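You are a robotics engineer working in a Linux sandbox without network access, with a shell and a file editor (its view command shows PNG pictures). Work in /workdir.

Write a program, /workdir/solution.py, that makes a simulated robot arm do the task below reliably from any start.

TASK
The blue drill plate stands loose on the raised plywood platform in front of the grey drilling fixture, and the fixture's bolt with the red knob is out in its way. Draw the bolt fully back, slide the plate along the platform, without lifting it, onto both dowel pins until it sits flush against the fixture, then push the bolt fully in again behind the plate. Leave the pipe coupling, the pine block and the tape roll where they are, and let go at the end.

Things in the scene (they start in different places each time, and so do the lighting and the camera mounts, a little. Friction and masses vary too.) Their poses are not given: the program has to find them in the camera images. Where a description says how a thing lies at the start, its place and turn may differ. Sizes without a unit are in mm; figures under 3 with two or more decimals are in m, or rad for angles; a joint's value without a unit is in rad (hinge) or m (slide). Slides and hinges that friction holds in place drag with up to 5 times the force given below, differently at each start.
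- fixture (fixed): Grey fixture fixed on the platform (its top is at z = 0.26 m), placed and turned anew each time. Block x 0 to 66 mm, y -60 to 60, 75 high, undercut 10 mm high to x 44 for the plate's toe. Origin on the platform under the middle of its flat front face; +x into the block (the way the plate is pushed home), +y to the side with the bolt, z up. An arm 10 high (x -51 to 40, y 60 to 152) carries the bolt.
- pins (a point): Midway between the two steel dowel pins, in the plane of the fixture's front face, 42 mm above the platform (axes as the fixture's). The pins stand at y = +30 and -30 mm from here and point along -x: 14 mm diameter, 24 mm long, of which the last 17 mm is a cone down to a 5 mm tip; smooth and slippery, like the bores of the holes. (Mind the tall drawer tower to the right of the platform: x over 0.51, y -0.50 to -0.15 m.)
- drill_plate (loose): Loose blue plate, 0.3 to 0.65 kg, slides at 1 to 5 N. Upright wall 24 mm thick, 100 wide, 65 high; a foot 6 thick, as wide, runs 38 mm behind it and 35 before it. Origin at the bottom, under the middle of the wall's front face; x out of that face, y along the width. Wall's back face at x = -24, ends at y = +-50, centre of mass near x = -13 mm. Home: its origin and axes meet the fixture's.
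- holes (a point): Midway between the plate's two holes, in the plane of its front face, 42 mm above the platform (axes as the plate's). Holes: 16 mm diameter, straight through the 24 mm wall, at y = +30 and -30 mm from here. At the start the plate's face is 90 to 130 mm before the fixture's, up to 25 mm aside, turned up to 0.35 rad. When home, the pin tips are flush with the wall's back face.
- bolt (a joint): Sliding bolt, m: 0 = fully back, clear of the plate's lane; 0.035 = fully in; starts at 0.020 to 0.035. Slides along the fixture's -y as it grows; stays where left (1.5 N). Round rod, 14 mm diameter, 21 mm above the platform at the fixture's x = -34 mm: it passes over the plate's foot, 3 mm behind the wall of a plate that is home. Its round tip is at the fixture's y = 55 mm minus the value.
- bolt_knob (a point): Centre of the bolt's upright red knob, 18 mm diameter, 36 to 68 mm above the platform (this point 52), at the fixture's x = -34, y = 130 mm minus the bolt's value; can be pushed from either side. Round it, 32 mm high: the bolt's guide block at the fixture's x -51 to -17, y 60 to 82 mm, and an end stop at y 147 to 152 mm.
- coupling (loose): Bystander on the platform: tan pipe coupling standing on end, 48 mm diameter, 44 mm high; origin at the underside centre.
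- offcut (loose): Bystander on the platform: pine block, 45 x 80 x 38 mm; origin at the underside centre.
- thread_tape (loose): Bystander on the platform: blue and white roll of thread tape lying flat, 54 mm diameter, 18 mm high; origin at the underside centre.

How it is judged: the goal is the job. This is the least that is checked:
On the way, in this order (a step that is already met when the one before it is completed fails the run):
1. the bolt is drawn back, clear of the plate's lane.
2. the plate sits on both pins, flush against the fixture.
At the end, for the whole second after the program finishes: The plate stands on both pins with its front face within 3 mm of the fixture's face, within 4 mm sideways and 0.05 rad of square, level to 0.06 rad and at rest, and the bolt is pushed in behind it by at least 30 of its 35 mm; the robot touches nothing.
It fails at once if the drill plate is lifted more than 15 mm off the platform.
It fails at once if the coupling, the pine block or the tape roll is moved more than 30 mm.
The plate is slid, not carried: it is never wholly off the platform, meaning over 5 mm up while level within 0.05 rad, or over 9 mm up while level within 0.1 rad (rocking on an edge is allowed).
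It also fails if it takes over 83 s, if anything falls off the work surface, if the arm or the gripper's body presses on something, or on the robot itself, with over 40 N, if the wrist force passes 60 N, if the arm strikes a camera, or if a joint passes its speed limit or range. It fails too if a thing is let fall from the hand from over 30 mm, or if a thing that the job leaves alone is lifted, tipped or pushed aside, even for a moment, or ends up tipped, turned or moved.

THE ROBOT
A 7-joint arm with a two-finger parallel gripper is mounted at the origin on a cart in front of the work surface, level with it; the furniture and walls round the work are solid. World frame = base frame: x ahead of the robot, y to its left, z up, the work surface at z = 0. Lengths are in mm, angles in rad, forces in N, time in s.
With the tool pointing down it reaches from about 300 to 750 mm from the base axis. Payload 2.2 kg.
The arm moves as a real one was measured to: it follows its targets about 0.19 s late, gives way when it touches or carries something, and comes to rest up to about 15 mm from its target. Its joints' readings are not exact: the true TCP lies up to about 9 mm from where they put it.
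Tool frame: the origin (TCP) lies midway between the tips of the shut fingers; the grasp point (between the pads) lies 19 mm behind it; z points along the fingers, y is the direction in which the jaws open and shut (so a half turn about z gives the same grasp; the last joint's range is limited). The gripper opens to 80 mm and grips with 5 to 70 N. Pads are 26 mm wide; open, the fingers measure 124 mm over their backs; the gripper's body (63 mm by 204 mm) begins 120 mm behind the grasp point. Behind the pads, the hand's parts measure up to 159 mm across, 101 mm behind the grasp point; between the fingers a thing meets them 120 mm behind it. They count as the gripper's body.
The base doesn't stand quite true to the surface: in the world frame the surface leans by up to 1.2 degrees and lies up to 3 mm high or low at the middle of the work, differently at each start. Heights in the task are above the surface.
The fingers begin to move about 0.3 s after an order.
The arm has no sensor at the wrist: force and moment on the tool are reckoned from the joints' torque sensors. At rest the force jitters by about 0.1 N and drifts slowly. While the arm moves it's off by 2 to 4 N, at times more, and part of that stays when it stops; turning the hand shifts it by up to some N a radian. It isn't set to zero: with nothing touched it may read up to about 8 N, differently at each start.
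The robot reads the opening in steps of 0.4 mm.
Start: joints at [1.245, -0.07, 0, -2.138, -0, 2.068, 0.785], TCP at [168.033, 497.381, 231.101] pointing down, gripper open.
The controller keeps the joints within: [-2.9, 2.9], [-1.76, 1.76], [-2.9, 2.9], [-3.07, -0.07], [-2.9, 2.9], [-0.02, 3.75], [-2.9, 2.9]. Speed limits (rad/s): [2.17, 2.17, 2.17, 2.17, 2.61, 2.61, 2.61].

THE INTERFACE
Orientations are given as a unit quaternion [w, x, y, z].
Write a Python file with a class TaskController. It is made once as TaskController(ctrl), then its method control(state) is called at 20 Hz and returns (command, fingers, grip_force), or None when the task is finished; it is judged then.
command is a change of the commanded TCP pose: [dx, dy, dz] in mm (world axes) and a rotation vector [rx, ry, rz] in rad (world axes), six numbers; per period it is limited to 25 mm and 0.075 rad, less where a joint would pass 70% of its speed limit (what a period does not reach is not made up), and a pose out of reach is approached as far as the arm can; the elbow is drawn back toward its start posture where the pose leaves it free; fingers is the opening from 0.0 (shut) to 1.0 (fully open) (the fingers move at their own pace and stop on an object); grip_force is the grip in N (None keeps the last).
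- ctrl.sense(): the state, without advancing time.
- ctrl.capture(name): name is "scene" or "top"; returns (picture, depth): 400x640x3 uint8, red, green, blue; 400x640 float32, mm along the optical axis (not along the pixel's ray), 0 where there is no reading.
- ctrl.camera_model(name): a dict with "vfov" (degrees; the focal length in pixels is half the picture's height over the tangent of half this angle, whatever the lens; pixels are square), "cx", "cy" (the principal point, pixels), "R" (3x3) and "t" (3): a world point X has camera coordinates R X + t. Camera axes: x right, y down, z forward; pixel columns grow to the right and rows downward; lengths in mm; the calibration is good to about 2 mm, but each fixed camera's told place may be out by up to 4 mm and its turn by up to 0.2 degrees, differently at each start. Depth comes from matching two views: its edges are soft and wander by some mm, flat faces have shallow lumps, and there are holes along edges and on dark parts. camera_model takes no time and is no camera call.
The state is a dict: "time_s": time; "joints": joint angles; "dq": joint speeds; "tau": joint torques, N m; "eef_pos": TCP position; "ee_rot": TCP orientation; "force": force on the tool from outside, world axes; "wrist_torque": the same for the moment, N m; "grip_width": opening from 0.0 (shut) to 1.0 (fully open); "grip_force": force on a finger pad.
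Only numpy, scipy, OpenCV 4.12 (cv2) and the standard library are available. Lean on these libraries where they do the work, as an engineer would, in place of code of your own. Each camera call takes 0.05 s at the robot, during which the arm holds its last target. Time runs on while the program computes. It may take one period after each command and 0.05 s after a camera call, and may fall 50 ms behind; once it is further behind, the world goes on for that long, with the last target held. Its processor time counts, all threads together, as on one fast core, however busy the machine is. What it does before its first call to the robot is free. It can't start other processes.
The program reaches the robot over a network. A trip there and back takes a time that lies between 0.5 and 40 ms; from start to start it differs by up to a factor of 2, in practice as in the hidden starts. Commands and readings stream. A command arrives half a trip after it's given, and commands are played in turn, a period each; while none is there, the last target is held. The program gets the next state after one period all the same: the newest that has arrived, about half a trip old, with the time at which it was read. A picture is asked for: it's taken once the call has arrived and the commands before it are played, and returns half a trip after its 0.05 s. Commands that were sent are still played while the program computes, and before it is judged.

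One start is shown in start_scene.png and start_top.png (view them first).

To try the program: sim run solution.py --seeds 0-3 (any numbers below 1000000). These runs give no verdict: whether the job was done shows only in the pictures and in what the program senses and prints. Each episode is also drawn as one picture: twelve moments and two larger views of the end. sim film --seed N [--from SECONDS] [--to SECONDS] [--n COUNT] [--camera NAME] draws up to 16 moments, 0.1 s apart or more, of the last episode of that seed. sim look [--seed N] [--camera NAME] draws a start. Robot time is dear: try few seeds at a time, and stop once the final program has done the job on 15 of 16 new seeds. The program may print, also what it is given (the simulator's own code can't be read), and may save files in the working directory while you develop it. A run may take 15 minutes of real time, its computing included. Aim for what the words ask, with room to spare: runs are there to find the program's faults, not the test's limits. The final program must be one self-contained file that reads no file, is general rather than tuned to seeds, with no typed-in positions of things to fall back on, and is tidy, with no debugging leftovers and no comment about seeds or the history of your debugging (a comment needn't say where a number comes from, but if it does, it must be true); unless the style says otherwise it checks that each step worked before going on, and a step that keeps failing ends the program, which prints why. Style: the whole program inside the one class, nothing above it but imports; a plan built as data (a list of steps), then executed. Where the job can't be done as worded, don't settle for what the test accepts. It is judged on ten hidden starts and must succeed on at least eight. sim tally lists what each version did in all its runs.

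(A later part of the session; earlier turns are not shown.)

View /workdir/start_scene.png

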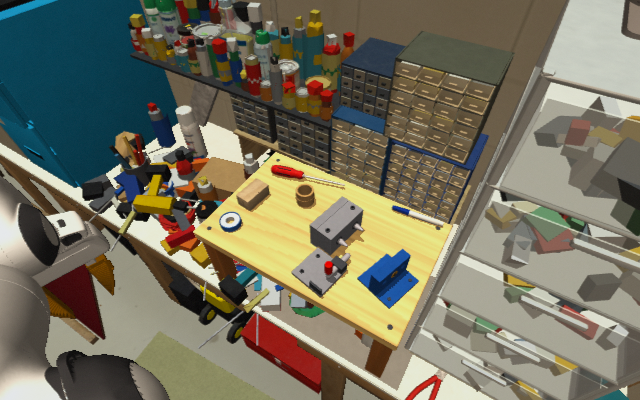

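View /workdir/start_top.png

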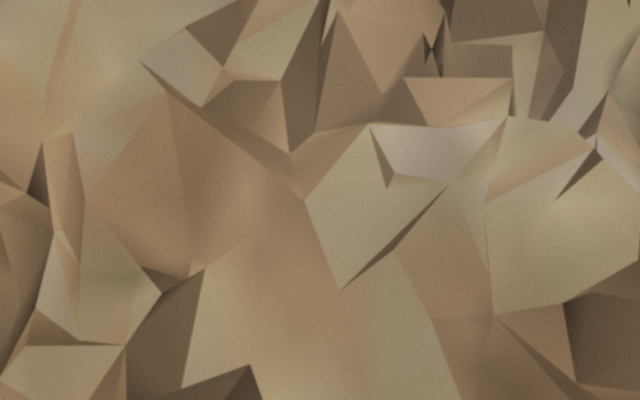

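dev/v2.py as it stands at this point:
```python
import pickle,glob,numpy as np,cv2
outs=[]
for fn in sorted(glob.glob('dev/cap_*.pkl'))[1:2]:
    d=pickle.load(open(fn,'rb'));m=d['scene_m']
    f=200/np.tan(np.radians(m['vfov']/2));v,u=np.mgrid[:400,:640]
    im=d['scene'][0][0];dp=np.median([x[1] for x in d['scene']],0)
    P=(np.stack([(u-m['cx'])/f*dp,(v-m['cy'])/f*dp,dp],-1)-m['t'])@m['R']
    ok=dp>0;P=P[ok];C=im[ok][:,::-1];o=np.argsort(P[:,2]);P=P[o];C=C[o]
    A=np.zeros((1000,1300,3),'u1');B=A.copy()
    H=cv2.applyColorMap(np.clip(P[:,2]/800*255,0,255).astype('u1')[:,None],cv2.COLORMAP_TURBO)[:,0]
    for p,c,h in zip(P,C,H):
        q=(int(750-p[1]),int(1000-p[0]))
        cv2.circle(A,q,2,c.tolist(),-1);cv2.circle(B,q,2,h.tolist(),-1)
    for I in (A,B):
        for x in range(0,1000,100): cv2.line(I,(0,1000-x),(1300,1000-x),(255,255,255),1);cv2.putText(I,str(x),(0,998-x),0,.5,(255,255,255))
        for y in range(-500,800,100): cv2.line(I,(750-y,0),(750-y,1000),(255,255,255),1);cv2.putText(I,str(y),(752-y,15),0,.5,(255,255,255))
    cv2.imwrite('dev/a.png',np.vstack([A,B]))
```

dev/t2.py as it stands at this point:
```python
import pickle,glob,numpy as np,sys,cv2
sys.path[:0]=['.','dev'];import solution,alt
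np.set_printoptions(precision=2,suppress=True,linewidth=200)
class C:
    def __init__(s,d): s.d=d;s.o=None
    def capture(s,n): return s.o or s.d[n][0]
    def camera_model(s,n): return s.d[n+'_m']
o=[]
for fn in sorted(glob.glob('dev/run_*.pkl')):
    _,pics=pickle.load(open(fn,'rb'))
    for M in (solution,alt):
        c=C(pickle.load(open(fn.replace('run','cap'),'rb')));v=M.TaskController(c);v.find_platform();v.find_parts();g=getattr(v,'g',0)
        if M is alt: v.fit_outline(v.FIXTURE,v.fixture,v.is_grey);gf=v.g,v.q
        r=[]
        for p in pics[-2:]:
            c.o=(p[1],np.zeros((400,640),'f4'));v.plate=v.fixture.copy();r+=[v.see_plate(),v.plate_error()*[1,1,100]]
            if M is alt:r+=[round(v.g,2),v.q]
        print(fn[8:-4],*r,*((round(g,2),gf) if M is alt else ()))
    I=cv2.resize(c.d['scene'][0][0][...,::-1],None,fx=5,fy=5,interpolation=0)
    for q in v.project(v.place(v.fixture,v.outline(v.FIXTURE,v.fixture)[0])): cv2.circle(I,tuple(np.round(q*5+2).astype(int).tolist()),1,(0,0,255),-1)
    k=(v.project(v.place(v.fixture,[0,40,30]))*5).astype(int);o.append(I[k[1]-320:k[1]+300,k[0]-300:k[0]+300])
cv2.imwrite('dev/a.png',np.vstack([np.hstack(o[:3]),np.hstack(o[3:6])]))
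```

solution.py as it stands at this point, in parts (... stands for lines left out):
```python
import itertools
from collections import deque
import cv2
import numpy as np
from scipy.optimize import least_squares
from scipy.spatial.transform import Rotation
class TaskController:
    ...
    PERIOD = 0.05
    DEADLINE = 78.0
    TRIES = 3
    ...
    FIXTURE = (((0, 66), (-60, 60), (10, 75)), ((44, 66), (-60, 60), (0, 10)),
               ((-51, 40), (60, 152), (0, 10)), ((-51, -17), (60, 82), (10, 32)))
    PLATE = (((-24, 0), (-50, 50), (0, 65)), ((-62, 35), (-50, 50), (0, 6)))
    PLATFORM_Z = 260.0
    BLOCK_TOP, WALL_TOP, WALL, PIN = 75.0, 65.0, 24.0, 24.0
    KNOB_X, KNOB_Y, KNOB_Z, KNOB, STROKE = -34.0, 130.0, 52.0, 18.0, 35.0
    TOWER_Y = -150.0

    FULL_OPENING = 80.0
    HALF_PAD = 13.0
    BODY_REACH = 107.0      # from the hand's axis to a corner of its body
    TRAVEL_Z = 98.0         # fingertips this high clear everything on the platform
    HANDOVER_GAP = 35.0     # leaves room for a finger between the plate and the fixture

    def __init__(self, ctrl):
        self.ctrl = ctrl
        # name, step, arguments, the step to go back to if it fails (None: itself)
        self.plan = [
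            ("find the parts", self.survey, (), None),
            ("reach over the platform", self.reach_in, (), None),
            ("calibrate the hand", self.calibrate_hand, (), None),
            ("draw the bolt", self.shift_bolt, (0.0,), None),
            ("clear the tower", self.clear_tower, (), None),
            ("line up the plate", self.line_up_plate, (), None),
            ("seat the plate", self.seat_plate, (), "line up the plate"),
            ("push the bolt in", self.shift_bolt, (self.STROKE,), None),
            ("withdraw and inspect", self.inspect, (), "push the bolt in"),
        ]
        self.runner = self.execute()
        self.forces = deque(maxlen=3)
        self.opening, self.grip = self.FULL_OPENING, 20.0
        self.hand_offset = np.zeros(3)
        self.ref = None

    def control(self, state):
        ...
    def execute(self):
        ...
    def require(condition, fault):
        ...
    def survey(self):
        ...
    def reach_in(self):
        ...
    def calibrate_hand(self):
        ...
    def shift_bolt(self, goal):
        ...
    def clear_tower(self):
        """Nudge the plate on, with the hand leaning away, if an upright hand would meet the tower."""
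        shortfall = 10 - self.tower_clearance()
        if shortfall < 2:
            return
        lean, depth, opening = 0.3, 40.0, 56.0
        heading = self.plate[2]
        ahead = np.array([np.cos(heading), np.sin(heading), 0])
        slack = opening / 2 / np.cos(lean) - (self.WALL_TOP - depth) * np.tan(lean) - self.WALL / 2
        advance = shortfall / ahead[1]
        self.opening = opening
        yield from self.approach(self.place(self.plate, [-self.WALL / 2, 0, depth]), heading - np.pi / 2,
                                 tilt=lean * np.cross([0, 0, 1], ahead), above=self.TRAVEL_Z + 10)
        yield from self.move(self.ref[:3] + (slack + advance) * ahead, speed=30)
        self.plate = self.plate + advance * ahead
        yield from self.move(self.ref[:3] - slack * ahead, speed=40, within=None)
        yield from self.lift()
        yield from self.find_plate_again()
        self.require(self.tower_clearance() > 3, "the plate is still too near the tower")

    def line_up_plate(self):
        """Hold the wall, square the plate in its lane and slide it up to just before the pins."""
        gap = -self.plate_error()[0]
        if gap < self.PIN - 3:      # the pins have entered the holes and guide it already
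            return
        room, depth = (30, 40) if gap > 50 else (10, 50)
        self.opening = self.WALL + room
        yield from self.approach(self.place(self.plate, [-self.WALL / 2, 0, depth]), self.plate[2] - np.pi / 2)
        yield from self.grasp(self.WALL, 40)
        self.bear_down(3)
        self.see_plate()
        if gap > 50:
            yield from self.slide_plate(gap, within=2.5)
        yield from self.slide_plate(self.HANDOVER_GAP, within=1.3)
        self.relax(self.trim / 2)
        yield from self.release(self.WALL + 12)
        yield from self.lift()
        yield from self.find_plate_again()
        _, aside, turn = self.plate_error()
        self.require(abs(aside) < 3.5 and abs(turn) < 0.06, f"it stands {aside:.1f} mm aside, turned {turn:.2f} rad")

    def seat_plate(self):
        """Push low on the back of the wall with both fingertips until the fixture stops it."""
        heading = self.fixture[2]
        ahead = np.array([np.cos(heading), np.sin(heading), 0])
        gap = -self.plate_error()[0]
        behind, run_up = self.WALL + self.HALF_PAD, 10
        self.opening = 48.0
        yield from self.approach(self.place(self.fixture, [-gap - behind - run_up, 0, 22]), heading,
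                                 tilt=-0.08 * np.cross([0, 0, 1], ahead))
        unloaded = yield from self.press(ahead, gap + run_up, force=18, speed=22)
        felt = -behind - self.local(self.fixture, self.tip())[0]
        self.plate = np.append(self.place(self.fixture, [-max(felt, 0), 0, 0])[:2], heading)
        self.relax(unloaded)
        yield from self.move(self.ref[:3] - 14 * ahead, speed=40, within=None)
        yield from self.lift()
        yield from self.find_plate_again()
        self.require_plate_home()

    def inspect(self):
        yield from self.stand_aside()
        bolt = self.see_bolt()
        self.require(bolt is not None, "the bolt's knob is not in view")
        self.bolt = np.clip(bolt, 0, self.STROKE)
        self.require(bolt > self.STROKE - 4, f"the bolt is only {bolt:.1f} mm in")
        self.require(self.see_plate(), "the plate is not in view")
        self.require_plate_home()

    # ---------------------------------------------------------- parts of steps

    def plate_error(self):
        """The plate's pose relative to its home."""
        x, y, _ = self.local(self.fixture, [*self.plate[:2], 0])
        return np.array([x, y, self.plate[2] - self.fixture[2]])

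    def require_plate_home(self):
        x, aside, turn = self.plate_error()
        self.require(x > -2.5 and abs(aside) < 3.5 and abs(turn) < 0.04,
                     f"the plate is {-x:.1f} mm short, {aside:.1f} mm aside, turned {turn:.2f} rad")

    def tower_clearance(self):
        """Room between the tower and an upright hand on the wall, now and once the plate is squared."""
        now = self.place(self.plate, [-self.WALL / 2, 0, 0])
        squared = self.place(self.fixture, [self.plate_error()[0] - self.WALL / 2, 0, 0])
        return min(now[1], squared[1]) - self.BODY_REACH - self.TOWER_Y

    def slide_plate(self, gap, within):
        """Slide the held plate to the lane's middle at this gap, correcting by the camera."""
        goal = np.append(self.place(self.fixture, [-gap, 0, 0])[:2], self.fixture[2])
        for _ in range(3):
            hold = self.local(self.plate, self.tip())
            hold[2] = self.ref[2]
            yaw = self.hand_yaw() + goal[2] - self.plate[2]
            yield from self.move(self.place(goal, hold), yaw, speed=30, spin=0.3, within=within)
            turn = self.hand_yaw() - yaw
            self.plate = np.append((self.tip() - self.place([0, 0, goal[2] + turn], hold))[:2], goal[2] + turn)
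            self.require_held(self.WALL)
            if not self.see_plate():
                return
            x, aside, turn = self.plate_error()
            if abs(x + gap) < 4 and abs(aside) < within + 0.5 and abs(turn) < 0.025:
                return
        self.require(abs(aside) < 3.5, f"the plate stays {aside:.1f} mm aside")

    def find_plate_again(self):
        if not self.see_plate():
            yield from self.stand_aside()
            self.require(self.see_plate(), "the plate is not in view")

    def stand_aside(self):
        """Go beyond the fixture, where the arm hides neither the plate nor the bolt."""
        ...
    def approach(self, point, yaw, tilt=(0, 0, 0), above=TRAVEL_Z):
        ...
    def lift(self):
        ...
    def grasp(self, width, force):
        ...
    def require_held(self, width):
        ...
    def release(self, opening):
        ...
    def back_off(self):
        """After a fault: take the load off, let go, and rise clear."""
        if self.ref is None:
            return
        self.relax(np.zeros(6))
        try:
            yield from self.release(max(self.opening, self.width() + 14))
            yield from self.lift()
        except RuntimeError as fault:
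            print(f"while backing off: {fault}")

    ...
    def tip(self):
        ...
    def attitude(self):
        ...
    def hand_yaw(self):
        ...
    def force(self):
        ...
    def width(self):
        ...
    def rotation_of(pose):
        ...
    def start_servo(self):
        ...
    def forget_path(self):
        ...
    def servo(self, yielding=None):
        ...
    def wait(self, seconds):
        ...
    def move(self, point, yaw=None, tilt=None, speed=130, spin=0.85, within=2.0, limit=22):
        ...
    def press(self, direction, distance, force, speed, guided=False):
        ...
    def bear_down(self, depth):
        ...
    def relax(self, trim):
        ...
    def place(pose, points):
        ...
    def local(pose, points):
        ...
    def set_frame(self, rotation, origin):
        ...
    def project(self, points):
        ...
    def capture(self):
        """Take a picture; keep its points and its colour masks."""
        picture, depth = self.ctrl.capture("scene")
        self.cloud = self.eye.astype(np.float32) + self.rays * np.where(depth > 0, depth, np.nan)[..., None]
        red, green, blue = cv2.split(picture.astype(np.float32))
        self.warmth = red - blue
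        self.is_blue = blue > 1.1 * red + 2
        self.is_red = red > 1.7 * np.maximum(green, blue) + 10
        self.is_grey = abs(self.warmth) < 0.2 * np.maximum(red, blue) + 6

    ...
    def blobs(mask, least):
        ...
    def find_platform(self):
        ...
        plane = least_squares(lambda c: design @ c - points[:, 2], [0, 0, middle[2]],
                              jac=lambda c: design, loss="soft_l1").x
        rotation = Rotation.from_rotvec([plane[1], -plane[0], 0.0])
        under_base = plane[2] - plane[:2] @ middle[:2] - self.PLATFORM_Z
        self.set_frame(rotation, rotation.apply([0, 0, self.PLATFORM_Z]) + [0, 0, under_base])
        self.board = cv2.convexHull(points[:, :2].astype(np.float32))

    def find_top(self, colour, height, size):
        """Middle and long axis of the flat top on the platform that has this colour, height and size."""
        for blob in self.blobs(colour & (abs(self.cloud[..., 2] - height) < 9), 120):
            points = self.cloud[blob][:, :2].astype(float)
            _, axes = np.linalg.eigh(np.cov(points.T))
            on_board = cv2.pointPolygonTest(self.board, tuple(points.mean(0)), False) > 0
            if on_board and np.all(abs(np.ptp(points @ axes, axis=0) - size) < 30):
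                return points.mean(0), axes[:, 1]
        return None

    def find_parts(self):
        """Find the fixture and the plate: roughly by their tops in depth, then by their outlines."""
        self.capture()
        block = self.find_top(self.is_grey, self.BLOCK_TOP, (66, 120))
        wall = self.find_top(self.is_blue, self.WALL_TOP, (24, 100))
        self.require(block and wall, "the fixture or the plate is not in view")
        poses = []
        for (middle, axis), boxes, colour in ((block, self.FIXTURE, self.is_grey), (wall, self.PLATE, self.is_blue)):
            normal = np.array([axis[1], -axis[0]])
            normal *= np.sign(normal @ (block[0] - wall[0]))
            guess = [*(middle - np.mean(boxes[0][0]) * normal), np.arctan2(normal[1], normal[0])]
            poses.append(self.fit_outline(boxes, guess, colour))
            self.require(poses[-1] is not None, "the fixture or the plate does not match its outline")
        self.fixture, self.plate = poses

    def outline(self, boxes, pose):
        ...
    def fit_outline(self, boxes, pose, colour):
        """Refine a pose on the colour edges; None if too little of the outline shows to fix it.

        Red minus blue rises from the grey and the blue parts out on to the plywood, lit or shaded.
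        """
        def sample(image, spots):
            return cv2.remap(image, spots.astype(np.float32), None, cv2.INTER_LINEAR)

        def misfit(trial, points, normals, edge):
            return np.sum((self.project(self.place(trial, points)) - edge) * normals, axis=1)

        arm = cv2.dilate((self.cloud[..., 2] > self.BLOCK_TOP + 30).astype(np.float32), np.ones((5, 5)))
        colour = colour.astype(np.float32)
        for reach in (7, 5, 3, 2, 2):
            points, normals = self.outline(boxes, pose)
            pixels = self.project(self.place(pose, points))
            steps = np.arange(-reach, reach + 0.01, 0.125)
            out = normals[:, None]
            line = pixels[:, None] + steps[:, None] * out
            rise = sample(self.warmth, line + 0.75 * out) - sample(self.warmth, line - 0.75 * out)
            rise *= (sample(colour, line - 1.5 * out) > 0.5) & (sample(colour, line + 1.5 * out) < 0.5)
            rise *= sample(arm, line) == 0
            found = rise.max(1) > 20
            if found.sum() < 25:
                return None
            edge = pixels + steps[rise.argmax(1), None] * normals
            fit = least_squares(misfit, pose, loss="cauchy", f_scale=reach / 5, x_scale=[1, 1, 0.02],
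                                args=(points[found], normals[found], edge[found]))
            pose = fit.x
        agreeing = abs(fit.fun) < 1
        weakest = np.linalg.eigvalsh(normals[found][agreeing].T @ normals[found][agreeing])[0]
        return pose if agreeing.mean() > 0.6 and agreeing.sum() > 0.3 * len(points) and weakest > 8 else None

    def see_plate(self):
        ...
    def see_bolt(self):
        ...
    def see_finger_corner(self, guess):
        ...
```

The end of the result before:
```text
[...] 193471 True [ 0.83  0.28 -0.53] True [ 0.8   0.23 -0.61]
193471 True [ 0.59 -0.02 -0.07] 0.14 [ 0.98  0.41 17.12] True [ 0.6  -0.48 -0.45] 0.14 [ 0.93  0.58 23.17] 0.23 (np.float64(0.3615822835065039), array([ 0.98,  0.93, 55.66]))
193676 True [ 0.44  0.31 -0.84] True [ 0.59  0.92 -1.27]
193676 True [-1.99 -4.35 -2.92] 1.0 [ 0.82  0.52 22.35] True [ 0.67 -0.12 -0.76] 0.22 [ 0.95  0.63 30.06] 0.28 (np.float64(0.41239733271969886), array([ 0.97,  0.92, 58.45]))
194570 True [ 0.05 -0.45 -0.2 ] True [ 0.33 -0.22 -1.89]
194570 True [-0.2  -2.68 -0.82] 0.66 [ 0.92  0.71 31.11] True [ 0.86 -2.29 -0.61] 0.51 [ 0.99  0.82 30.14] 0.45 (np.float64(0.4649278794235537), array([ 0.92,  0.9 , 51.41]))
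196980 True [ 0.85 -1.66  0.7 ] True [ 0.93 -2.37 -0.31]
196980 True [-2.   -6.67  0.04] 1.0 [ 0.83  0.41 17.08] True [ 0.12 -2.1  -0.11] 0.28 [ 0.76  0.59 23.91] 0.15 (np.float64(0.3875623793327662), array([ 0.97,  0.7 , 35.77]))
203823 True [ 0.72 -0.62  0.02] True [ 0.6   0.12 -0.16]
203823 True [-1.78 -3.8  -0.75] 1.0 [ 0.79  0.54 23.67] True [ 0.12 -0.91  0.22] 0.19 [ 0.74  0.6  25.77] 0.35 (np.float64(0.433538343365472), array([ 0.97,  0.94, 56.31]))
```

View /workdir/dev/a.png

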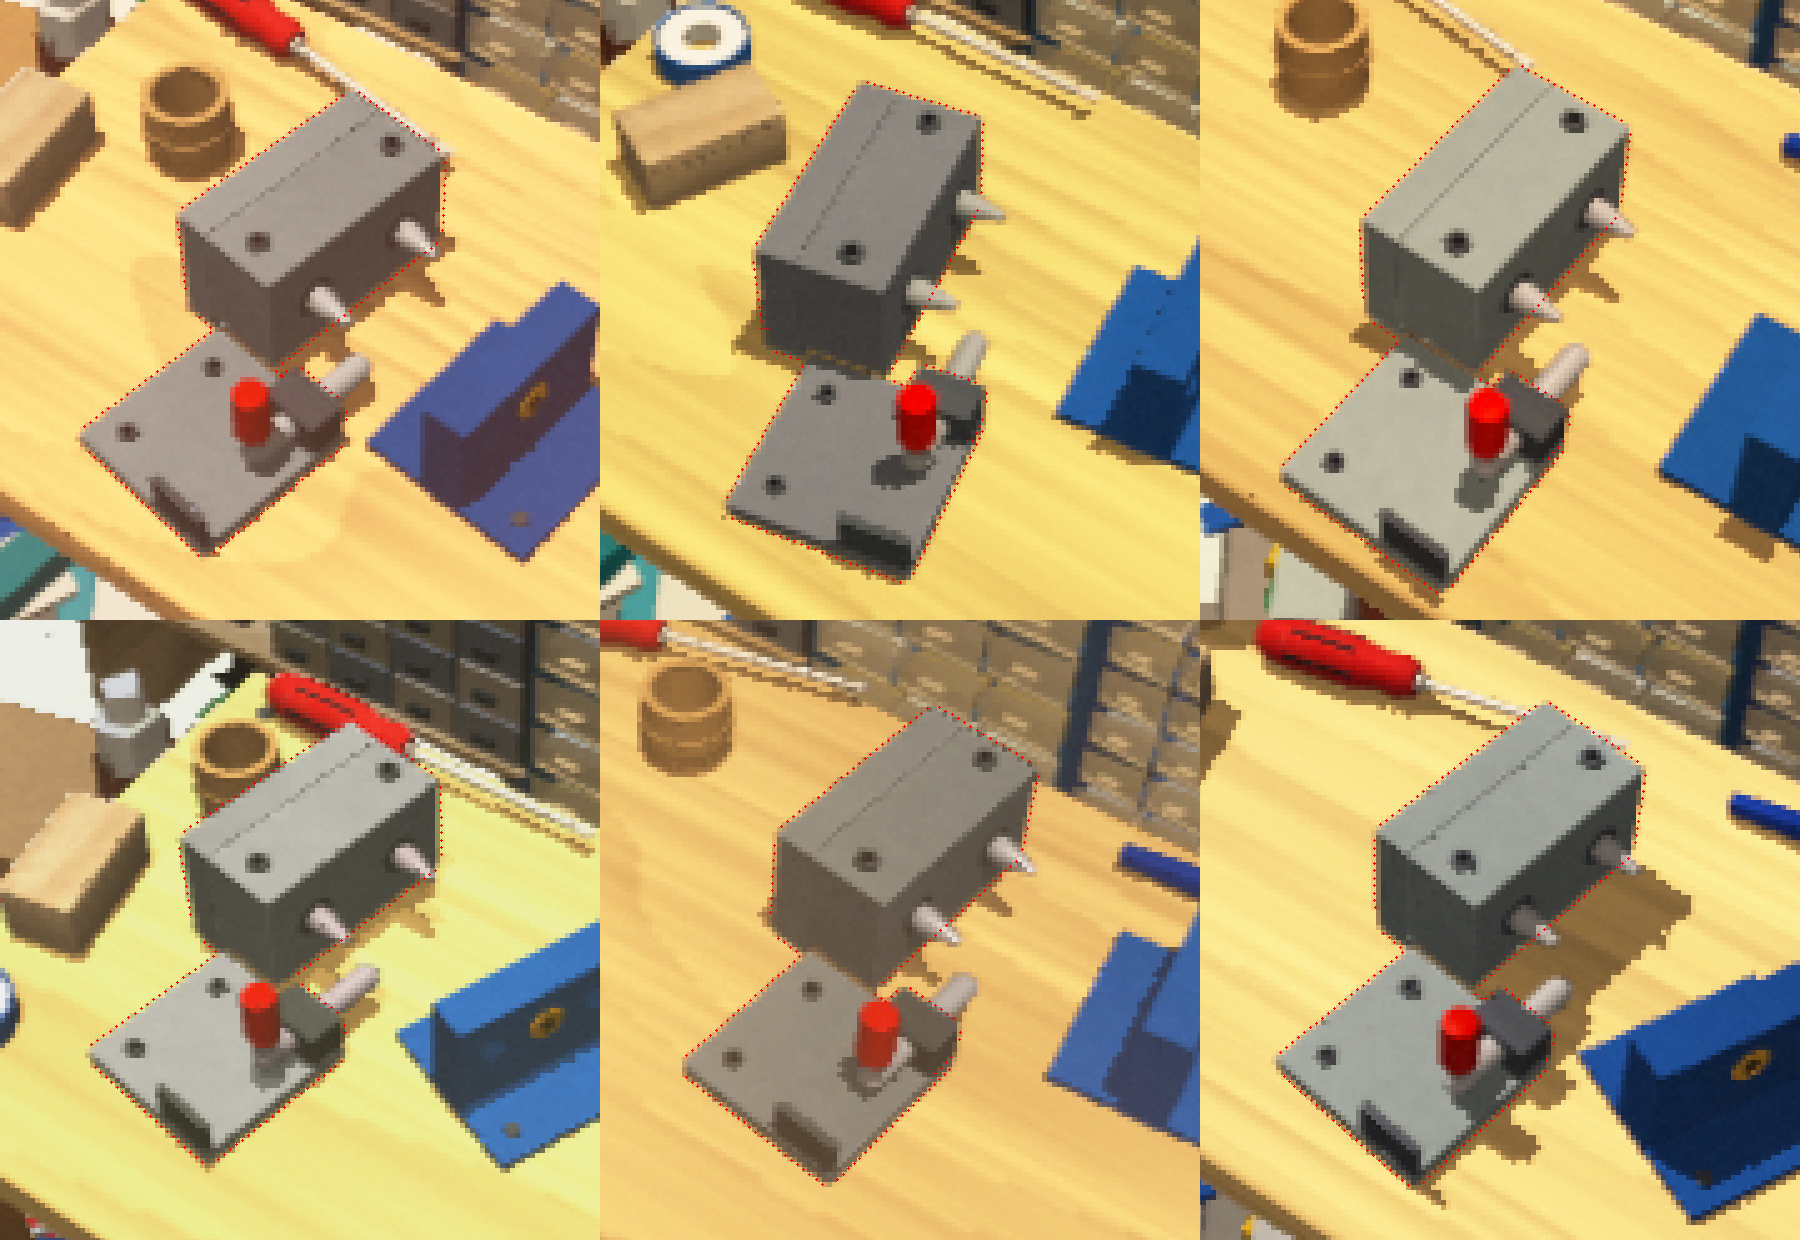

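```bash
cd /workdir; python3 - <<'E'
s=open('solution.py').read()
def R(a,b):
    global s
    assert s.count(a)==1,(a,s.count(a)); s=s.replace(a,b)
R("edge = pixels + steps[rise.argmax(1), None] * normals","edge = pixels + (steps[rise.argmax(1), None] + self.GLARE) * normals")
R("    FULL_OPENING = 80.0\n","    GLARE = 0.3             # pixels by which the bright plywood eats into an outline\n\n    FULL_OPENING = 80.0\n")
R("        self.hand_offset = np.zeros(3)\n","        self.hand_offset = np.zeros(3)\n        self.white_balance = np.ones(3, np.float32)\n")
R('''        red, green, blue = cv2.split(picture.astype(np.float32))
''','''        self.rgb = picture * self.white_balance
        red, green, blue = cv2.split(self.rgb)
''')
a=s.index("    def find_top(");b=s.index("            normal = np.array([axis[1]")
s=s[:a]+'''    def find_top(self, name, height, size, colour=True):
        """Middle, long axis and colour of the flat top on the platform that has this height and size."""
        for blob in self.blobs(colour & (abs(self.cloud[..., 2] - height) < 9), 120):
            points = self.cloud[blob][:, :2].astype(float)
            _, axes = np.linalg.eigh(np.cov(points.T))
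            extent = np.ptp(np.percentile(points @ axes, [2, 98], axis=0), axis=0)
            on_board = cv2.pointPolygonTest(self.board, tuple(points.mean(0)), False) > 0
            if on_board and np.all(abs(extent - size) < 25):
                return points.mean(0), axes[:, 1], np.median(self.rgb[blob], axis=0)
        raise RuntimeError(f"the {name} is not in view")

    def find_parts(self):
        """Find the fixture and the plate: roughly by their tops in depth, then by their outlines."""
        self.capture()
        *block, grey = self.find_top("fixture", self.BLOCK_TOP, (66, 120))
        self.white_balance *= grey.mean() / grey
        self.capture()
        *wall, _ = self.find_top("plate", self.WALL_TOP, (24, 100), self.is_blue)
        poses = []
        for (middle, axis), boxes, colour in ((block, self.FIXTURE, self.is_grey), (wall, self.PLATE, self.is_blue)):
'''+s[b:]
open('solution.py','w').write(s)
open('dev/alt.py','w').write(s.replace("        return pose if agreeing","        self.g=0;self.q=np.array([agreeing.mean(),agreeing.sum()/len(points),weakest])\n        return pose if agreeing"))
E
sed -i 's/for M in (solution,alt)/for M in (alt,)/' dev/t2.py; python3 dev/t2.py
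python3 - <<'E'
exec(open('dev/t2.py').read().split('o=[]\nfor')[0])
for fn in sorted(glob.glob('dev/cap_*.pkl')):
    c=C(pickle.load(open(fn,'rb')));v=alt.TaskController(c);v.find_platform();v.find_parts();q=v.q
    v.fit_outline(v.FIXTURE,v.fixture,v.is_grey)
    print(fn[8:-4],v.white_balance,v.plate_error(),q,v.q,round(v.see_bolt(),1))
E
```

```text
187058 True [ 0.23 -1.49 -0.82] 0 [ 0.94  0.67 30.85] True [ 0.81 -1.13 -0.11] 0 [ 0.95  0.69 24.81] 0 (0, array([ 0.89,  0.86, 41.72]))
193471 True [0.26 0.3  0.73] 0 [ 0.98  0.41 17.15] True [ 0.31 -0.63  0.06] 0 [ 0.86  0.59 24.13] 0 (0, array([ 0.98,  0.93, 54.68]))
193676 True [ 0.12  0.11 -0.48] 0 [ 0.75  0.37 16.09] True [ 0.51  0.04 -0.39] 0 [ 0.93  0.62 28.09] 0 (0, array([ 0.96,  0.91, 56.52]))
194570 True [ 0.28 -1.52 -0.57] 0 [ 0.85  0.64 25.85] True [ 0.86 -1.78 -0.29] 0 [ 0.96  0.8  28.26] 0 (0, array([ 0.94,  0.92, 51.4 ]))
196980 True [-0.18 -0.81  0.4 ] 0 [ 0.95  0.35 11.96] True [ 0.16 -1.95 -0.31] 0 [ 0.75  0.58 22.95] 0 (0, array([ 0.94,  0.87, 47.71]))
203823 True [-0.22 -1.24 -0.02] 0 [ 0.63  0.43 20.02] True [-0.12 -1.02  0.13] 0 [ 0.72  0.59 24.79] 0 (0, array([ 0.98,  0.94, 56.3 ]))
162782 [1.   0.98 1.02] [-127.33   -9.93    0.32] [ 1.    0.9  40.36] [ 0.96  0.93 53.98] 29.2
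166844 [1.03 0.96 1.01] [-97.41   2.75  -0.24] [ 1.    1.   49.34] [ 0.97  0.91 56.05] 28.7
170023 [0.99 1.01 0.99] [-101.51   20.47    0.29] [ 1.    1.   51.96] [ 0.96  0.94 55.91] 21.5
174316 [0.94 1.02 1.05] [-127.6    -6.09   -0.32] [ 1.    1.   52.65] [ 0.98  0.94 60.44] 21.0
176700 [0.99 1.   1.  ] [-89.75   6.29  -0.12] [ 0.87  0.87 44.21] [ 0.97  0.94 53.53] 30.4
179006 [0.99 1.   1.  ] [-113.69  -21.99    0.34] [ 1.    1.   49.78] [ 0.94  0.91 47.7 ] 30.8
179475 [0.99 1.01 1.01] [-110.87   -2.96    0.07] [ 1.    1.   46.79] [ 0.95  0.93 54.55] 25.4
180884 [0.97 0.99 1.05] [-115.94   18.59    0.23] [ 0.99  0.99 52.8 ] [ 0.9   0.88 47.4 ] 32.6
181393 [0.98 0.96 1.06] [-110.64   24.65    0.24] [ 1.    1.   56.77] [ 0.99  0.93 56.13] 21.7
181735 [0.98 0.99 1.04] [-102.24    7.25   -0.08] [ 1.    1.   46.45] [ 0.96  0.92 52.85] 22.5
187058 [0.93 1.   1.08] [-90.75   3.25   0.06] [ 1.    0.92 41.6 ] [ 0.89  0.86 41.72] 26.9
189410 [0.96 0.97 1.08] [-104.82    2.06    0.15] [ 1.    1.   55.09] [ 0.96  0.92 55.5 ] 28.4
189535 [1.01 0.97 1.01] [-123.76   21.33   -0.26] [ 0.85  0.85 44.78] [ 0.96  0.89 50.84] 34.4
190318 [1.03 0.97 1.01] [-106.06  -18.37   -0.11] [ 0.89  0.89 45.21] [ 0.98  0.95 54.96] 27.9
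191561 [0.9  1.   1.12] [-94.53  -5.55  -0.09] [ 1.    1.   43.88] [ 0.96  0.92 49.99] 22.4
192990 [0.95 0.99 1.07] [-124.95  -23.64   -0.09] [ 1.    1.   44.77] [ 0.95  0.88 54.97] 20.3
193471 [0.95 1.   1.06] [-117.48   -4.41   -0.06] [ 1.   1.  51.7] [ 0.98  0.93 54.68] 29.2
193676 [0.94 0.97 1.1 ] [-121.29   -5.69    0.08] [ 1.    1.   58.19] [ 0.96  0.91 56.52] 31.9
194570 [0.97 0.99 1.04] [-104.63   -6.23   -0.23] [ 0.98  0.98 42.5 ] [ 0.94  0.92 51.4 ] 33.5
195218 [0.96 1.02 1.03] [-91.61  13.88  -0.21] [ 1.   1.  49.8] [ 0.98  0.94 59.72] 25.6
196980 [0.92 0.99 1.11] [-109.55  -18.37    0.24] [ 1.    0.97 56.63] [ 0.94  0.87 47.71] 26.9
201281 [0.96 1.   1.04] [-129.59  -15.41    0.2 ] [ 1.    1.   53.03] [ 0.97  0.94 57.97] 22.6
203468 [0.96 1.01 1.04] [-115.15  -13.95   -0.27] [ 0.99  0.94 40.62] [ 0.92  0.86 44.06] 34.2
203823 [1.   0.97 1.03] [-105.73   11.35   -0.31] [ 0.98  0.98 47.94] [ 0.98  0.94 56.3 ] 24.5
203972 [1.01 0.98 1.01] [-126.11   22.18   -0.35] [ 0.99  0.99 50.27] [ 0.96  0.91 54.51] 34.3
204945 [0.99 1.   1.01] [-104.36   23.02   -0.27] [ 0.98  0.98 44.06] [ 0.97  0.95 51.74] 35.0
208092 [0.96 1.01 1.04] [-104.77  -24.52    0.25] [ 0.98  0.96 50.03] [ 0.96  0.92 55.4 ] 21.9
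213391 [0.98 0.95 1.07] [-117.46   10.76    0.03] [ 1.    1.   51.42] [ 0.96  0.94 55.69] 25.2
214015 [0.93 0.99 1.09] [-103.44   17.59   -0.2 ] [ 1.    1.   45.63] [ 0.97  0.92 51.35] 30.9
215745 [0.98 0.99 1.03] [-126.55   -3.87   -0.24] [ 1.    1.   47.26] [ 0.91  0.87 55.19] 31.3
```

```bash
cd /workdir; python3 - <<'E'
s=open('solution.py').read()
def R(a,b):
    global s
    assert s.count(a)==1,(a,s.count(a)); s=s.replace(a,b)
R('''        yield from self.find_plate_again()
        self.require_plate_home()
''','''        yield from self.find_plate_again(self.plate_is_home)
        self.require(self.plate_is_home(), self.describe_plate())
''')
R('''        self.require_plate_home()

    # ---''','''        self.require(self.plate_is_home(), self.describe_plate())

    # ---''')
R('''        yield from self.find_plate_again()
        _, aside, turn = self.plate_error()
        self.require(abs(aside) < 3.5 and abs(turn) < 0.06, f"it stands {aside:.1f} mm aside, turned {turn:.2f} rad")
''','''        yield from self.find_plate_again(self.plate_is_in_line)
        self.require(self.plate_is_in_line(), self.describe_plate())
''')
R('''        yield from self.find_plate_again()
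        self.require(self.tower''','''        yield from self.find_plate_again(lambda: self.tower_clearance() > 3)
        self.require(self.tower''')
a=s.index("    def require_plate_home");b=s.index("    def tower_clearance")
s=s[:a]+'''    def plate_is_in_line(self):
        _, aside, turn = self.plate_error()
        return abs(aside) < 3.8 and abs(turn) < 0.045

    def plate_is_home(self):
        return self.plate_is_in_line() and self.plate_error()[0] > -2.5

    def describe_plate(self):
        x, aside, turn = self.plate_error()
        return f"the plate is {-x:.1f} mm from the fixture, {aside:.1f} mm aside, turned {turn:.2f} rad"

'''+s[b:]
R('''self.require(abs(aside) < 3.5, f"the plate stays {aside:.1f} mm aside")''','self.require(self.plate_is_in_line(), self.describe_plate())')
R('''    def find_plate_again(self):
        if not self.see_plate():''','''    def find_plate_again(self, as_expected):
        """Look past the hand; if that leaves a doubt, look again with the arm out of the way."""
        if not (self.see_plate() and as_expected()):''')
R("self.release(max(self.opening, self.width() + 14))","self.release(self.opening or self.width() + 14)")
open('solution.py','w').write(s)
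E
cat > dev/inj.py <<'E'
    n=0
    def line_up_plate(s):
        s.n+=1;F=s.fixture
        if s.n==1: s.fixture=np.append(s.place(F,[0,-9,0])[:2],F[2])
        yield from super().line_up_plate()
        s.fixture=F
E
python3 dev/mk.py dev/inj.py; sim run dev/dbg.py --seeds 3
```

```text
seed 3: ran (70.1 s)
  peaks (forces smoothed over 0.04 s; joint_speed as a share of its limit): {'wrist_N': 20.06, 'joint_speed': 0.48}
  printed:
      F [589.72 177.46   1.61] P [-126.56   -3.88   -0.24] tower 82
      bolt 31.296547608311556
      0.4 s  done: find the parts
      3.6 s  done: reach over the platform
      6.8 pressed [43.44  0.49 82.27]
      hand [ 0.   8.8 -7.2]
      7.6 s  done: calibrate the hand
      14.4 pressed [-36.93 129.55  44.6 ]
     16.0 s  done: draw the bolt
     16.0 s  done: clear the tower
      20.8 plate True [-126.56    5.12   -0.24] -> [-127.36    6.26   -0.23]
      22.4 plate True [-126.12   -1.85   -0.  ] -> [-125.99   -1.31    0.  ]
      slide: max cross err 8.5 z range [41.54 41.64]
      25.8 plate True [-35.68  -0.11   0.  ] -> [-35.82   0.4   -0.01]
      slide: max cross err 1.8 z range [41.58 41.77]
      27.4 plate True [-35.82   0.4   -0.01] -> [-35.39   0.46  -0.01]
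     27.4 s  done: line up the plate
      35.5 pressed [-57.58  -0.42  21.83]
      37.0 plate True [-20.58  -0.     0.  ] -> [-24.9  -10.18   0.  ]
      39.2 plate True [-24.9  -10.18   0.  ] -> [-24.09 -11.02   0.  ]
     39.2 s  failed to seat the plate: the plate is 24.1 mm from the fixture, -11.0 mm aside, turned 0.00 rad
      44.2 plate True [-24.09 -11.02   0.  ] -> [-25.18 -10.28   0.  ]
      46.8 plate True [-33.86   0.58  -0.  ] -> [-33.26   0.43  -0.  ]
      slide: max cross err 8.3 z range [50.9  51.04]
      48.3 plate True [-33.26   0.43  -0.  ] -> [-33.14   0.52   0.  ]
     48.3 s  done: line up the plate
      57.3 pressed [-33.8   -0.3   22.15]
      58.7 plate True [0. 0. 0.] -> [-0.74 -1.92 -0.01]
     58.7 s  done: seat the plate
      65.3 pressed [-34.41  93.27  44.68]
     66.8 s  done: push the bolt in
      bolt 35.68473327382128
      68.6 plate True [-0.74 -1.92 -0.01] -> [-0.08 -1.74  0.  ]
     68.6 s  done: withdraw and inspect
    id 215745
seed 3 drawn, picture: /workdir/pics/film_43_3.png
1 run
```

```bash
cd /workdir; python3 - <<'E'
s=open('solution.py').read()
a='''        self.require(self.plate_is_home(), self.describe_plate())

    # ---'''
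assert s.count(a)==1
s=s.replace(a,'''        self.require(self.plate_is_home(), self.describe_plate())
        print(f"The bolt is {bolt:.1f} mm in; {self.describe_plate()}.")

    # ---''')
open('solution.py','w').write(s)
E
sed -n 1,415p solution.py; awk 'length>120' solution.py; sim run solution.py --seeds 100-107 | grep -v 'done:'
```

```text
import itertools
from collections import deque

import cv2
import numpy as np
from scipy.optimize import least_squares
from scipy.spatial.transform import Rotation


class TaskController:
    """Draws the bolt, slides the drill plate on to its pins, and bolts it in.

    Everything is worked out in the platform's frame: the base frame, levelled to the plywood,
    with z the height above it. A thing's pose is (x, y, yaw). Lengths are in mm. Only the scene
    camera is used, as the top one is covered. Steps are generators that yield one command a
    period and raise RuntimeError when their check fails.
    """

    PERIOD = 0.05
    DEADLINE = 78.0
    TRIES = 3

    # Shapes, as boxes of (x, y, z) ranges in the thing's own frame.
    FIXTURE = (((0, 66), (-60, 60), (10, 75)), ((44, 66), (-60, 60), (0, 10)),
               ((-51, 40), (60, 152), (0, 10)), ((-51, -17), (60, 82), (10, 32)))
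    PLATE = (((-24, 0), (-50, 50), (0, 65)), ((-62, 35), (-50, 50), (0, 6)))
    PLATFORM_Z = 260.0
    BLOCK_TOP, WALL_TOP, WALL, PIN = 75.0, 65.0, 24.0, 24.0
    KNOB_X, KNOB_Y, KNOB_Z, KNOB, STROKE = -34.0, 130.0, 52.0, 18.0, 35.0
    TOWER_Y = -150.0

    GLARE = 0.3             # pixels by which the bright plywood eats into an outline

    FULL_OPENING = 80.0
    HALF_PAD = 13.0
    BODY_REACH = 107.0      # from the hand's axis to a corner of its body
    TRAVEL_Z = 98.0         # fingertips this high clear everything on the platform
    HANDOVER_GAP = 35.0     # leaves room for a finger between the plate and the fixture

    def __init__(self, ctrl):
        self.ctrl = ctrl
        # name, step, arguments, the step to go back to if it fails (None: itself)
        self.plan = [
            ("find the parts", self.survey, (), None),
            ("reach over the platform", self.reach_in, (), None),
            ("calibrate the hand", self.calibrate_hand, (), None),
            ("draw the bolt", self.shift_bolt, (0.0,), None),
            ("clear the tower", self.clear_tower, (), None),
            ("line up the plate", self.line_up_plate, (), None),
            ("seat the plate", self.seat_plate, (), "line up the plate"),
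            ("push the bolt in", self.shift_bolt, (self.STROKE,), None),
            ("withdraw and inspect", self.inspect, (), "push the bolt in"),
        ]
        self.runner = self.execute()
        self.forces = deque(maxlen=3)
        self.opening, self.grip = self.FULL_OPENING, 20.0
        self.hand_offset = np.zeros(3)
        self.white_balance = np.ones(3, np.float32)
        self.ref = None

    def control(self, state):
        self.state = state
        self.forces.append(np.asarray(state["force"], float))
        return next(self.runner, None)

    def execute(self):
        names = [name for name, *_ in self.plan]
        failures = dict.fromkeys(names, 0)
        index = 0
        while index < len(self.plan):
            name, step, arguments, fallback = self.plan[index]
            try:
                yield from step(*arguments)
                print(f"{self.state['time_s']:5.1f} s  done: {name}")
                index += 1
            except RuntimeError as fault:
                print(f"{self.state['time_s']:5.1f} s  failed to {name}: {fault}")
                failures[name] += 1
                yield from self.back_off()
                if failures[name] >= self.TRIES or self.state["time_s"] > self.DEADLINE:
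                    print(f"Giving up, cannot {name}: {fault}")
                    return
                index = names.index(fallback or name)

    @staticmethod
    def require(condition, fault):
        if not condition:
            raise RuntimeError(fault)

    # ------------------------------------------------------------------- steps

    def survey(self):
        yield np.zeros(6), 1.0, self.grip
        self.find_platform()
        self.find_parts()
        self.bolt = self.see_bolt()
        self.require(self.bolt is not None, "the bolt's knob is not in view")
        yield np.zeros(6), 1.0, self.grip
        self.start_servo()

    def reach_in(self):
        """Rise beside the bench, then swing over the fixture."""
        self.opening = 0.0
        yield from self.move([*self.ref[:2], self.TRAVEL_Z + 25], speed=220, within=None)
        yield from self.move(self.place(self.fixture, [42, 0, self.TRAVEL_Z + 10]), self.fixture[2],
                             speed=240, within=None)

    def calibrate_hand(self):
        """Rest the shut fingers on the fixture: touch gives their height, the camera their place."""
        self.opening = 0.0
        yield from self.move(self.place(self.fixture, [42, 0, self.TRAVEL_Z]), self.fixture[2], within=3)
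        unloaded = yield from self.press([0, 0, -1], self.TRAVEL_Z - self.BLOCK_TOP, force=7, speed=20)
        yield from self.wait(0.2)
        corner = self.tip() + self.attitude().apply([-self.HALF_PAD, 0, 0])
        error = self.see_finger_corner(corner) - corner
        self.require(np.linalg.norm(error) < 20, f"the fingers are {error.round()} mm from their reading")
        self.hand_offset += error
        self.relax(unloaded)
        yield from self.lift()

    def shift_bolt(self, goal):
        """Take the knob and run the bolt against its stop at the goal."""
        heading = self.fixture[2]
        inward = 1.0 if goal > 0 else -1.0
        self.opening = self.KNOB + 28
        yield from self.approach(self.place(self.fixture, [self.KNOB_X, self.KNOB_Y - self.bolt, 44]), heading)
        yield from self.grasp(self.KNOB, 25)
        unloaded = yield from self.press(inward * np.array([np.sin(heading), -np.cos(heading), 0]),
                                         abs(goal - self.bolt), force=16, speed=25, guided=True)
        reached = self.KNOB_Y - self.local(self.fixture, self.tip())[1]
        self.bolt = np.clip(reached, 0, self.STROKE)
        self.require(inward * (goal - reached) < 4, f"the bolt stopped at {reached:.1f} mm")
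        self.bolt = goal
        self.relax(unloaded / 2)
        # With the bolt in, the inner finger has little room before the plate's wall.
        yield from self.release(self.KNOB + (18 if goal > 0 else 28))
        yield from self.lift()

    def clear_tower(self):
        """Nudge the plate on, with the hand leaning away, if an upright hand would meet the tower."""
        shortfall = 10 - self.tower_clearance()
        if shortfall < 2:
            return
        lean, depth, opening = 0.3, 40.0, 56.0
        heading = self.plate[2]
        ahead = np.array([np.cos(heading), np.sin(heading), 0])
        slack = opening / 2 / np.cos(lean) - (self.WALL_TOP - depth) * np.tan(lean) - self.WALL / 2
        advance = shortfall / ahead[1]
        self.opening = opening
        yield from self.approach(self.place(self.plate, [-self.WALL / 2, 0, depth]), heading - np.pi / 2,
                                 tilt=lean * np.cross([0, 0, 1], ahead), above=self.TRAVEL_Z + 10)
        yield from self.move(self.ref[:3] + (slack + advance) * ahead, speed=30)
        self.plate = self.plate + advance * ahead
        yield from self.move(self.ref[:3] - slack * ahead, speed=40, within=None)
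        yield from self.lift()
        yield from self.find_plate_again(lambda: self.tower_clearance() > 3)
        self.require(self.tower_clearance() > 3, "the plate is still too near the tower")

    def line_up_plate(self):
        """Hold the wall, square the plate in its lane and slide it up to just before the pins."""
        gap = -self.plate_error()[0]
        if gap < self.PIN - 3:      # the pins have entered the holes and guide it already
            return
        room, depth = (30, 40) if gap > 50 else (10, 50)
        self.opening = self.WALL + room
        yield from self.approach(self.place(self.plate, [-self.WALL / 2, 0, depth]), self.plate[2] - np.pi / 2)
        yield from self.grasp(self.WALL, 40)
        self.bear_down(3)
        self.see_plate()
        if gap > 50:
            yield from self.slide_plate(gap, within=2.5)
        yield from self.slide_plate(self.HANDOVER_GAP, within=1.3)
        self.relax(self.trim / 2)
        yield from self.release(self.WALL + 12)
        yield from self.lift()
        yield from self.find_plate_again(self.plate_is_in_line)
        self.require(self.plate_is_in_line(), self.describe_plate())

    def seat_plate(self):
        """Push low on the back of the wall with both fingertips until the fixture stops it."""
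        heading = self.fixture[2]
        ahead = np.array([np.cos(heading), np.sin(heading), 0])
        gap = -self.plate_error()[0]
        behind, run_up = self.WALL + self.HALF_PAD, 10
        self.opening = 48.0
        yield from self.approach(self.place(self.fixture, [-gap - behind - run_up, 0, 22]), heading,
                                 tilt=-0.08 * np.cross([0, 0, 1], ahead))
        unloaded = yield from self.press(ahead, gap + run_up, force=18, speed=22)
        felt = -behind - self.local(self.fixture, self.tip())[0]
        self.plate = np.append(self.place(self.fixture, [-max(felt, 0), 0, 0])[:2], heading)
        self.relax(unloaded)
        yield from self.move(self.ref[:3] - 14 * ahead, speed=40, within=None)
        yield from self.lift()
        yield from self.find_plate_again(self.plate_is_home)
        self.require(self.plate_is_home(), self.describe_plate())

    def inspect(self):
        yield from self.stand_aside()
        bolt = self.see_bolt()
        self.require(bolt is not None, "the bolt's knob is not in view")
        self.bolt = np.clip(bolt, 0, self.STROKE)
        self.require(bolt > self.STROKE - 4, f"the bolt is only {bolt:.1f} mm in")
        self.require(self.see_plate(), "the plate is not in view")
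        self.require(self.plate_is_home(), self.describe_plate())
        print(f"The bolt is {bolt:.1f} mm in; {self.describe_plate()}.")

    # ---------------------------------------------------------- parts of steps

    def plate_error(self):
        """The plate's pose relative to its home."""
        x, y, _ = self.local(self.fixture, [*self.plate[:2], 0])
        return np.array([x, y, self.plate[2] - self.fixture[2]])

    def plate_is_in_line(self):
        _, aside, turn = self.plate_error()
        return abs(aside) < 3.8 and abs(turn) < 0.045

    def plate_is_home(self):
        return self.plate_is_in_line() and self.plate_error()[0] > -2.5

    def describe_plate(self):
        x, aside, turn = self.plate_error()
        return f"the plate is {-x:.1f} mm from the fixture, {aside:.1f} mm aside, turned {turn:.2f} rad"

    def tower_clearance(self):
        """Room between the tower and an upright hand on the wall, now and once the plate is squared."""
        now = self.place(self.plate, [-self.WALL / 2, 0, 0])
        squared = self.place(self.fixture, [self.plate_error()[0] - self.WALL / 2, 0, 0])
        return min(now[1], squared[1]) - self.BODY_REACH - self.TOWER_Y

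    def slide_plate(self, gap, within):
        """Slide the held plate to the lane's middle at this gap, correcting by the camera."""
        goal = np.append(self.place(self.fixture, [-gap, 0, 0])[:2], self.fixture[2])
        for _ in range(3):
            hold = self.local(self.plate, self.tip())
            hold[2] = self.ref[2]
            yaw = self.hand_yaw() + goal[2] - self.plate[2]
            yield from self.move(self.place(goal, hold), yaw, speed=30, spin=0.3, within=within)
            turn = self.hand_yaw() - yaw
            self.plate = np.append((self.tip() - self.place([0, 0, goal[2] + turn], hold))[:2], goal[2] + turn)
            self.require_held(self.WALL)
            if not self.see_plate():
                return
            x, aside, turn = self.plate_error()
            if abs(x + gap) < 4 and abs(aside) < within + 0.5 and abs(turn) < 0.025:
                return
        self.require(self.plate_is_in_line(), self.describe_plate())

    def find_plate_again(self, as_expected):
        """Look past the hand; if that leaves a doubt, look again with the arm out of the way."""
        if not (self.see_plate() and as_expected()):
            yield from self.stand_aside()
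            self.require(self.see_plate(), "the plate is not in view")

    def stand_aside(self):
        """Go beyond the fixture, where the arm hides neither the plate nor the bolt."""
        yield from self.move(self.place(self.fixture, [110, 40, self.TRAVEL_Z + 30]), tilt=np.zeros(3), within=None)
        yield from self.wait(0.4)

    def approach(self, point, yaw, tilt=(0, 0, 0), above=TRAVEL_Z):
        """Travel to above a point and come straight down to it."""
        yield from self.move([*point[:2], above], yaw, tilt, within=2.5)
        yield from self.move(point, speed=65, within=2, limit=12)

    def lift(self):
        yield from self.move([*self.ref[:2], self.TRAVEL_Z], speed=110, within=None, limit=35)
        for _ in range(20):
            if self.tip()[2] > self.TRAVEL_Z - 14:
                return
            yield self.servo()
        raise RuntimeError("the hand does not come up")

    def grasp(self, width, force):
        self.opening, self.grip = 0.0, force
        for _ in range(30):
            yield self.servo(yielding=np.eye(3))
            if self.state["grip_force"] > 0.6 * force and self.width() < width + 3:
                break
        self.require_held(width)

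    def require_held(self, width):
        """The pads give under the grip, so the opening reads a few mm less than the thing is thick."""
        self.require(-8 < self.width() - width < 3, f"the fingers are {self.width():.1f} mm apart, not {width:.0f}")

    def release(self, opening):
        yield from self.wait(0.15)
        self.opening = opening
        for _ in range(30):
            yield self.servo(yielding=np.eye(3))
            if self.width() > opening - 2:
                return
        raise RuntimeError("the fingers do not open")

    def back_off(self):
        """After a fault: take the load off, let go, and rise clear."""
        if self.ref is None:
            return
        self.relax(np.zeros(6))
        try:
            yield from self.release(self.opening or self.width() + 14)
            yield from self.lift()
        except RuntimeError as fault:
            print(f"while backing off: {fault}")

    # ------------------------------------------------------------------ motion

    def tip(self):
        return self.frame_rot.inv().apply(self.state["eef_pos"] - self.frame_pos) + self.hand_offset

    def attitude(self):
        return self.frame_rot.inv() * Rotation.from_quat(np.roll(self.state["ee_rot"], -1))

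    def hand_yaw(self):
        x, y, _ = self.attitude().apply([1, 0, 0])
        return np.arctan2(y, x)

    def force(self):
        return np.mean(self.forces, axis=0)

    def width(self):
        return self.state["grip_width"] * self.FULL_OPENING

    @staticmethod
    def rotation_of(pose):
        """The attitude of a hand pose: x, y, z, a tilt from pointing down (rotation vector), yaw."""
        return Rotation.from_rotvec(pose[3:6]) * Rotation.from_euler("xz", [np.pi, pose[6]])

    def start_servo(self):
        self.ref = np.r_[self.tip(), 0, 0, 0, self.hand_yaw()]
        self.sent = self.tip(), self.attitude()
        self.trim = np.zeros(6)
        self.yielding = np.zeros((3, 3))
        self.forget_path()

    def forget_path(self):
        self.path = deque([self.ref.copy()] * 4, maxlen=4)
        self.expected = self.ref.copy()

    def servo(self, yielding=None):
        """One period's command. A PI loop (its integral is the trim) makes up for friction and sag.

        The arm is compared with a lagged copy of the reference. Along the directions on to which
        `yielding` projects, the loop is open, so that the arm stays a spring there.
        """
        self.path.append(self.ref.copy())
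        self.expected += 0.28 * (self.path[0] - self.expected)
        error = np.r_[self.expected[:3] - self.tip(),
                      (self.rotation_of(self.expected) * self.attitude().inv()).as_rotvec()]
        error[:3] -= (self.yielding if yielding is None else yielding) @ error[:3]
        # The lag is known only roughly, so an error along the way counts for less at speed.
        for part, scale in ((slice(0, 3), 8.0), (slice(3, 6), 0.1)):
            ahead = (self.ref - self.expected)[part]
            error[part] -= ahead * (ahead @ error[part]) / (ahead @ ahead + scale ** 2)
        most = np.repeat([6.0, 0.03], 3)
        error = np.clip(error, -most, most)
        gain = 3.0 / (1 + (np.linalg.norm((self.ref - self.expected)[:3]) / 30) ** 2)
        self.trim = np.clip(self.trim + gain * self.PERIOD * error, -5 * most, 5 * most)
        correction = self.trim + 0.7 * error

        position = self.ref[:3] - self.hand_offset + correction[:3]
        rotation = Rotation.from_rotvec(correction[3:]) * self.rotation_of(self.ref)
        shift, turn = position - self.sent[0], (rotation * self.sent[1].inv()).as_rotvec()
        shift /= max(1.0, np.linalg.norm(shift) / 20)
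        turn /= max(1.0, np.linalg.norm(turn) / 0.07)
        self.sent = self.sent[0] + shift, Rotation.from_rotvec(turn) * self.sent[1]
        return self.frame_rot.apply([shift, turn]).ravel(), min(self.opening / self.FULL_OPENING, 1.0), self.grip

    def wait(self, seconds):
        for _ in range(round(seconds / self.PERIOD)):
            yield self.servo(yielding=np.eye(3))

    def move(self, point, yaw=None, tilt=None, speed=130, spin=0.85, within=2.0, limit=22):
        """Go straight to a pose and settle within so many mm (None: do not wait for the arm)."""
        self.require(self.state["time_s"] < self.DEADLINE or point[2] >= self.TRAVEL_Z, "out of time")
        start, tare = self.ref.copy(), self.force()
        goal = np.r_[point, start[3:6] if tilt is None else tilt, start[6] if yaw is None else yaw]
        way = goal - start
        seconds = max(np.linalg.norm(way[:3]) / speed, np.linalg.norm(way[3:]) / spin) + 0.2
        periods = int(np.ceil(seconds / self.PERIOD))
        steady = 0
        for count in range(1, periods + (0 if within is None else 40) + 1):
            self.ref = start + way * (1 - np.cos(np.pi * min(count / periods, 1))) / 2
            before = self.tip()
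            yield self.servo()
            load = np.linalg.norm(self.force() - tare)
            self.require(load < limit, f"the hand met {load:.0f} N on its way")
            miss = goal[:3] - self.tip()
            miss = np.linalg.norm(miss - self.yielding @ miss)
            if within is not None and count > periods:
                askew = (self.rotation_of(goal) * self.attitude().inv()).magnitude()
                slow = np.linalg.norm(self.tip() - before) < 10 * self.PERIOD
                steady = steady + 1 if miss < within and askew < 0.015 and slow else 0
                if steady >= 2:
                    return
        self.require(within is None or miss < within + 3, f"the hand stays {miss:.0f} mm from its target")

    def press(self, direction, distance, force, speed, guided=False):
        """Advance until the force is met, after about this distance; returns the trim from before.

        A guided hand holds something that runs on a track, and follows that track.
        """
        direction = np.array(direction, float)
        unloaded, tare = self.trim.copy(), self.force()
        for _ in range(int((distance + 20 + 2.5 * force) / speed / self.PERIOD)):
            self.ref[:3] += speed * self.PERIOD * direction
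            yield self.servo(yielding=np.eye(3) if guided else np.outer(direction, direction))
            if (tare - self.force()) @ direction > force:
                yield from self.wait(0.15)
                return unloaded
        raise RuntimeError("the hand met nothing firm")

    def bear_down(self, depth):
        """Stay a spring in z, wound up a little, so that a held plate stays on the platform."""
        self.ref[2] = self.tip()[2]
        self.trim[2] -= depth
seed 100: ran (48.73 s)
  peaks (forces smoothed over 0.04 s; joint_speed as a share of its limit): {'wrist_N': 19.19, 'joint_speed': 0.48}
  printed:
    The bolt is 35.7 mm in; the plate is -0.3 mm from the fixture, -1.6 mm aside, turned -0.00 rad.
seed 101: ran (50.88 s)
  peaks (forces smoothed over 0.04 s; joint_speed as a share of its limit): {'wrist_N': 20.31, 'joint_speed': 0.49}
  printed:
      0.0 s  failed to find the parts: the fixture is not in view
    The bolt is 36.0 mm in; the plate is -0.9 mm from the fixture, -0.3 mm aside, turned -0.00 rad.
seed 102: ran (49.13 s)
  peaks (forces smoothed over 0.04 s; joint_speed as a share of its limit): {'wrist_N': 21.12, 'joint_speed': 0.48}
  printed:
    The bolt is 35.8 mm in; the plate is -0.4 mm from the fixture, -1.2 mm aside, turned -0.00 rad.
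seed 103: ran (48.32 s)
  peaks (forces smoothed over 0.04 s; joint_speed as a share of its limit): {'wrist_N': 19.25, 'joint_speed': 0.47}
  printed:
    The bolt is 35.7 mm in; the plate is 0.2 mm from the fixture, 0.7 mm aside, turned 0.01 rad.
seed 104: ran (50.38 s)
  peaks (forces smoothed over 0.04 s; joint_speed as a share of its limit): {'wrist_N': 20.24, 'joint_speed': 0.48}
  printed:
    The bolt is 36.4 mm in; the plate is -0.4 mm from the fixture, -2.0 mm aside, turned 0.00 rad.
seed 105: ran (50.24 s)
  peaks (forces smoothed over 0.04 s; joint_speed as a share of its limit): {'wrist_N': 19.06, 'joint_speed': 0.48}
  printed:
    The bolt is 35.7 mm in; the plate is -0.6 mm from the fixture, -1.5 mm aside, turned -0.00 rad.
seed 106: ran (49.61 s)
  peaks (forces smoothed over 0.04 s; joint_speed as a share of its limit): {'wrist_N': 22.17, 'joint_speed': 0.48}
  printed:
      0.0 s  failed to find the parts: the fixture is not in view
    The bolt is 35.1 mm in; the plate is 0.4 mm from the fixture, -1.1 mm aside, turned -0.01 rad.
seed 107: ran (52.72 s)
  peaks (forces smoothed over 0.04 s; joint_speed as a share of its limit): {'wrist_N': 18.37, 'joint_speed': 0.47}
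  printed:
    The bolt is 35.8 mm in; the plate is 0.4 mm from the fixture, 0.7 mm aside, turned 0.00 rad.
seed 100 drawn, picture: /workdir/pics/film_51_100.png
seed 101 drawn, picture: /workdir/pics/film_51_101.png
seed 102 drawn, picture: /workdir/pics/film_51_102.png
seed 103 drawn, picture: /workdir/pics/film_51_103.png
seed 104 drawn, picture: /workdir/pics/film_51_104.png
seed 105 drawn, picture: /workdir/pics/film_51_105.png
seed 106 drawn, picture: /workdir/pics/film_51_106.png
seed 107 drawn, picture: /workdir/pics/film_51_107.png
8 run
```

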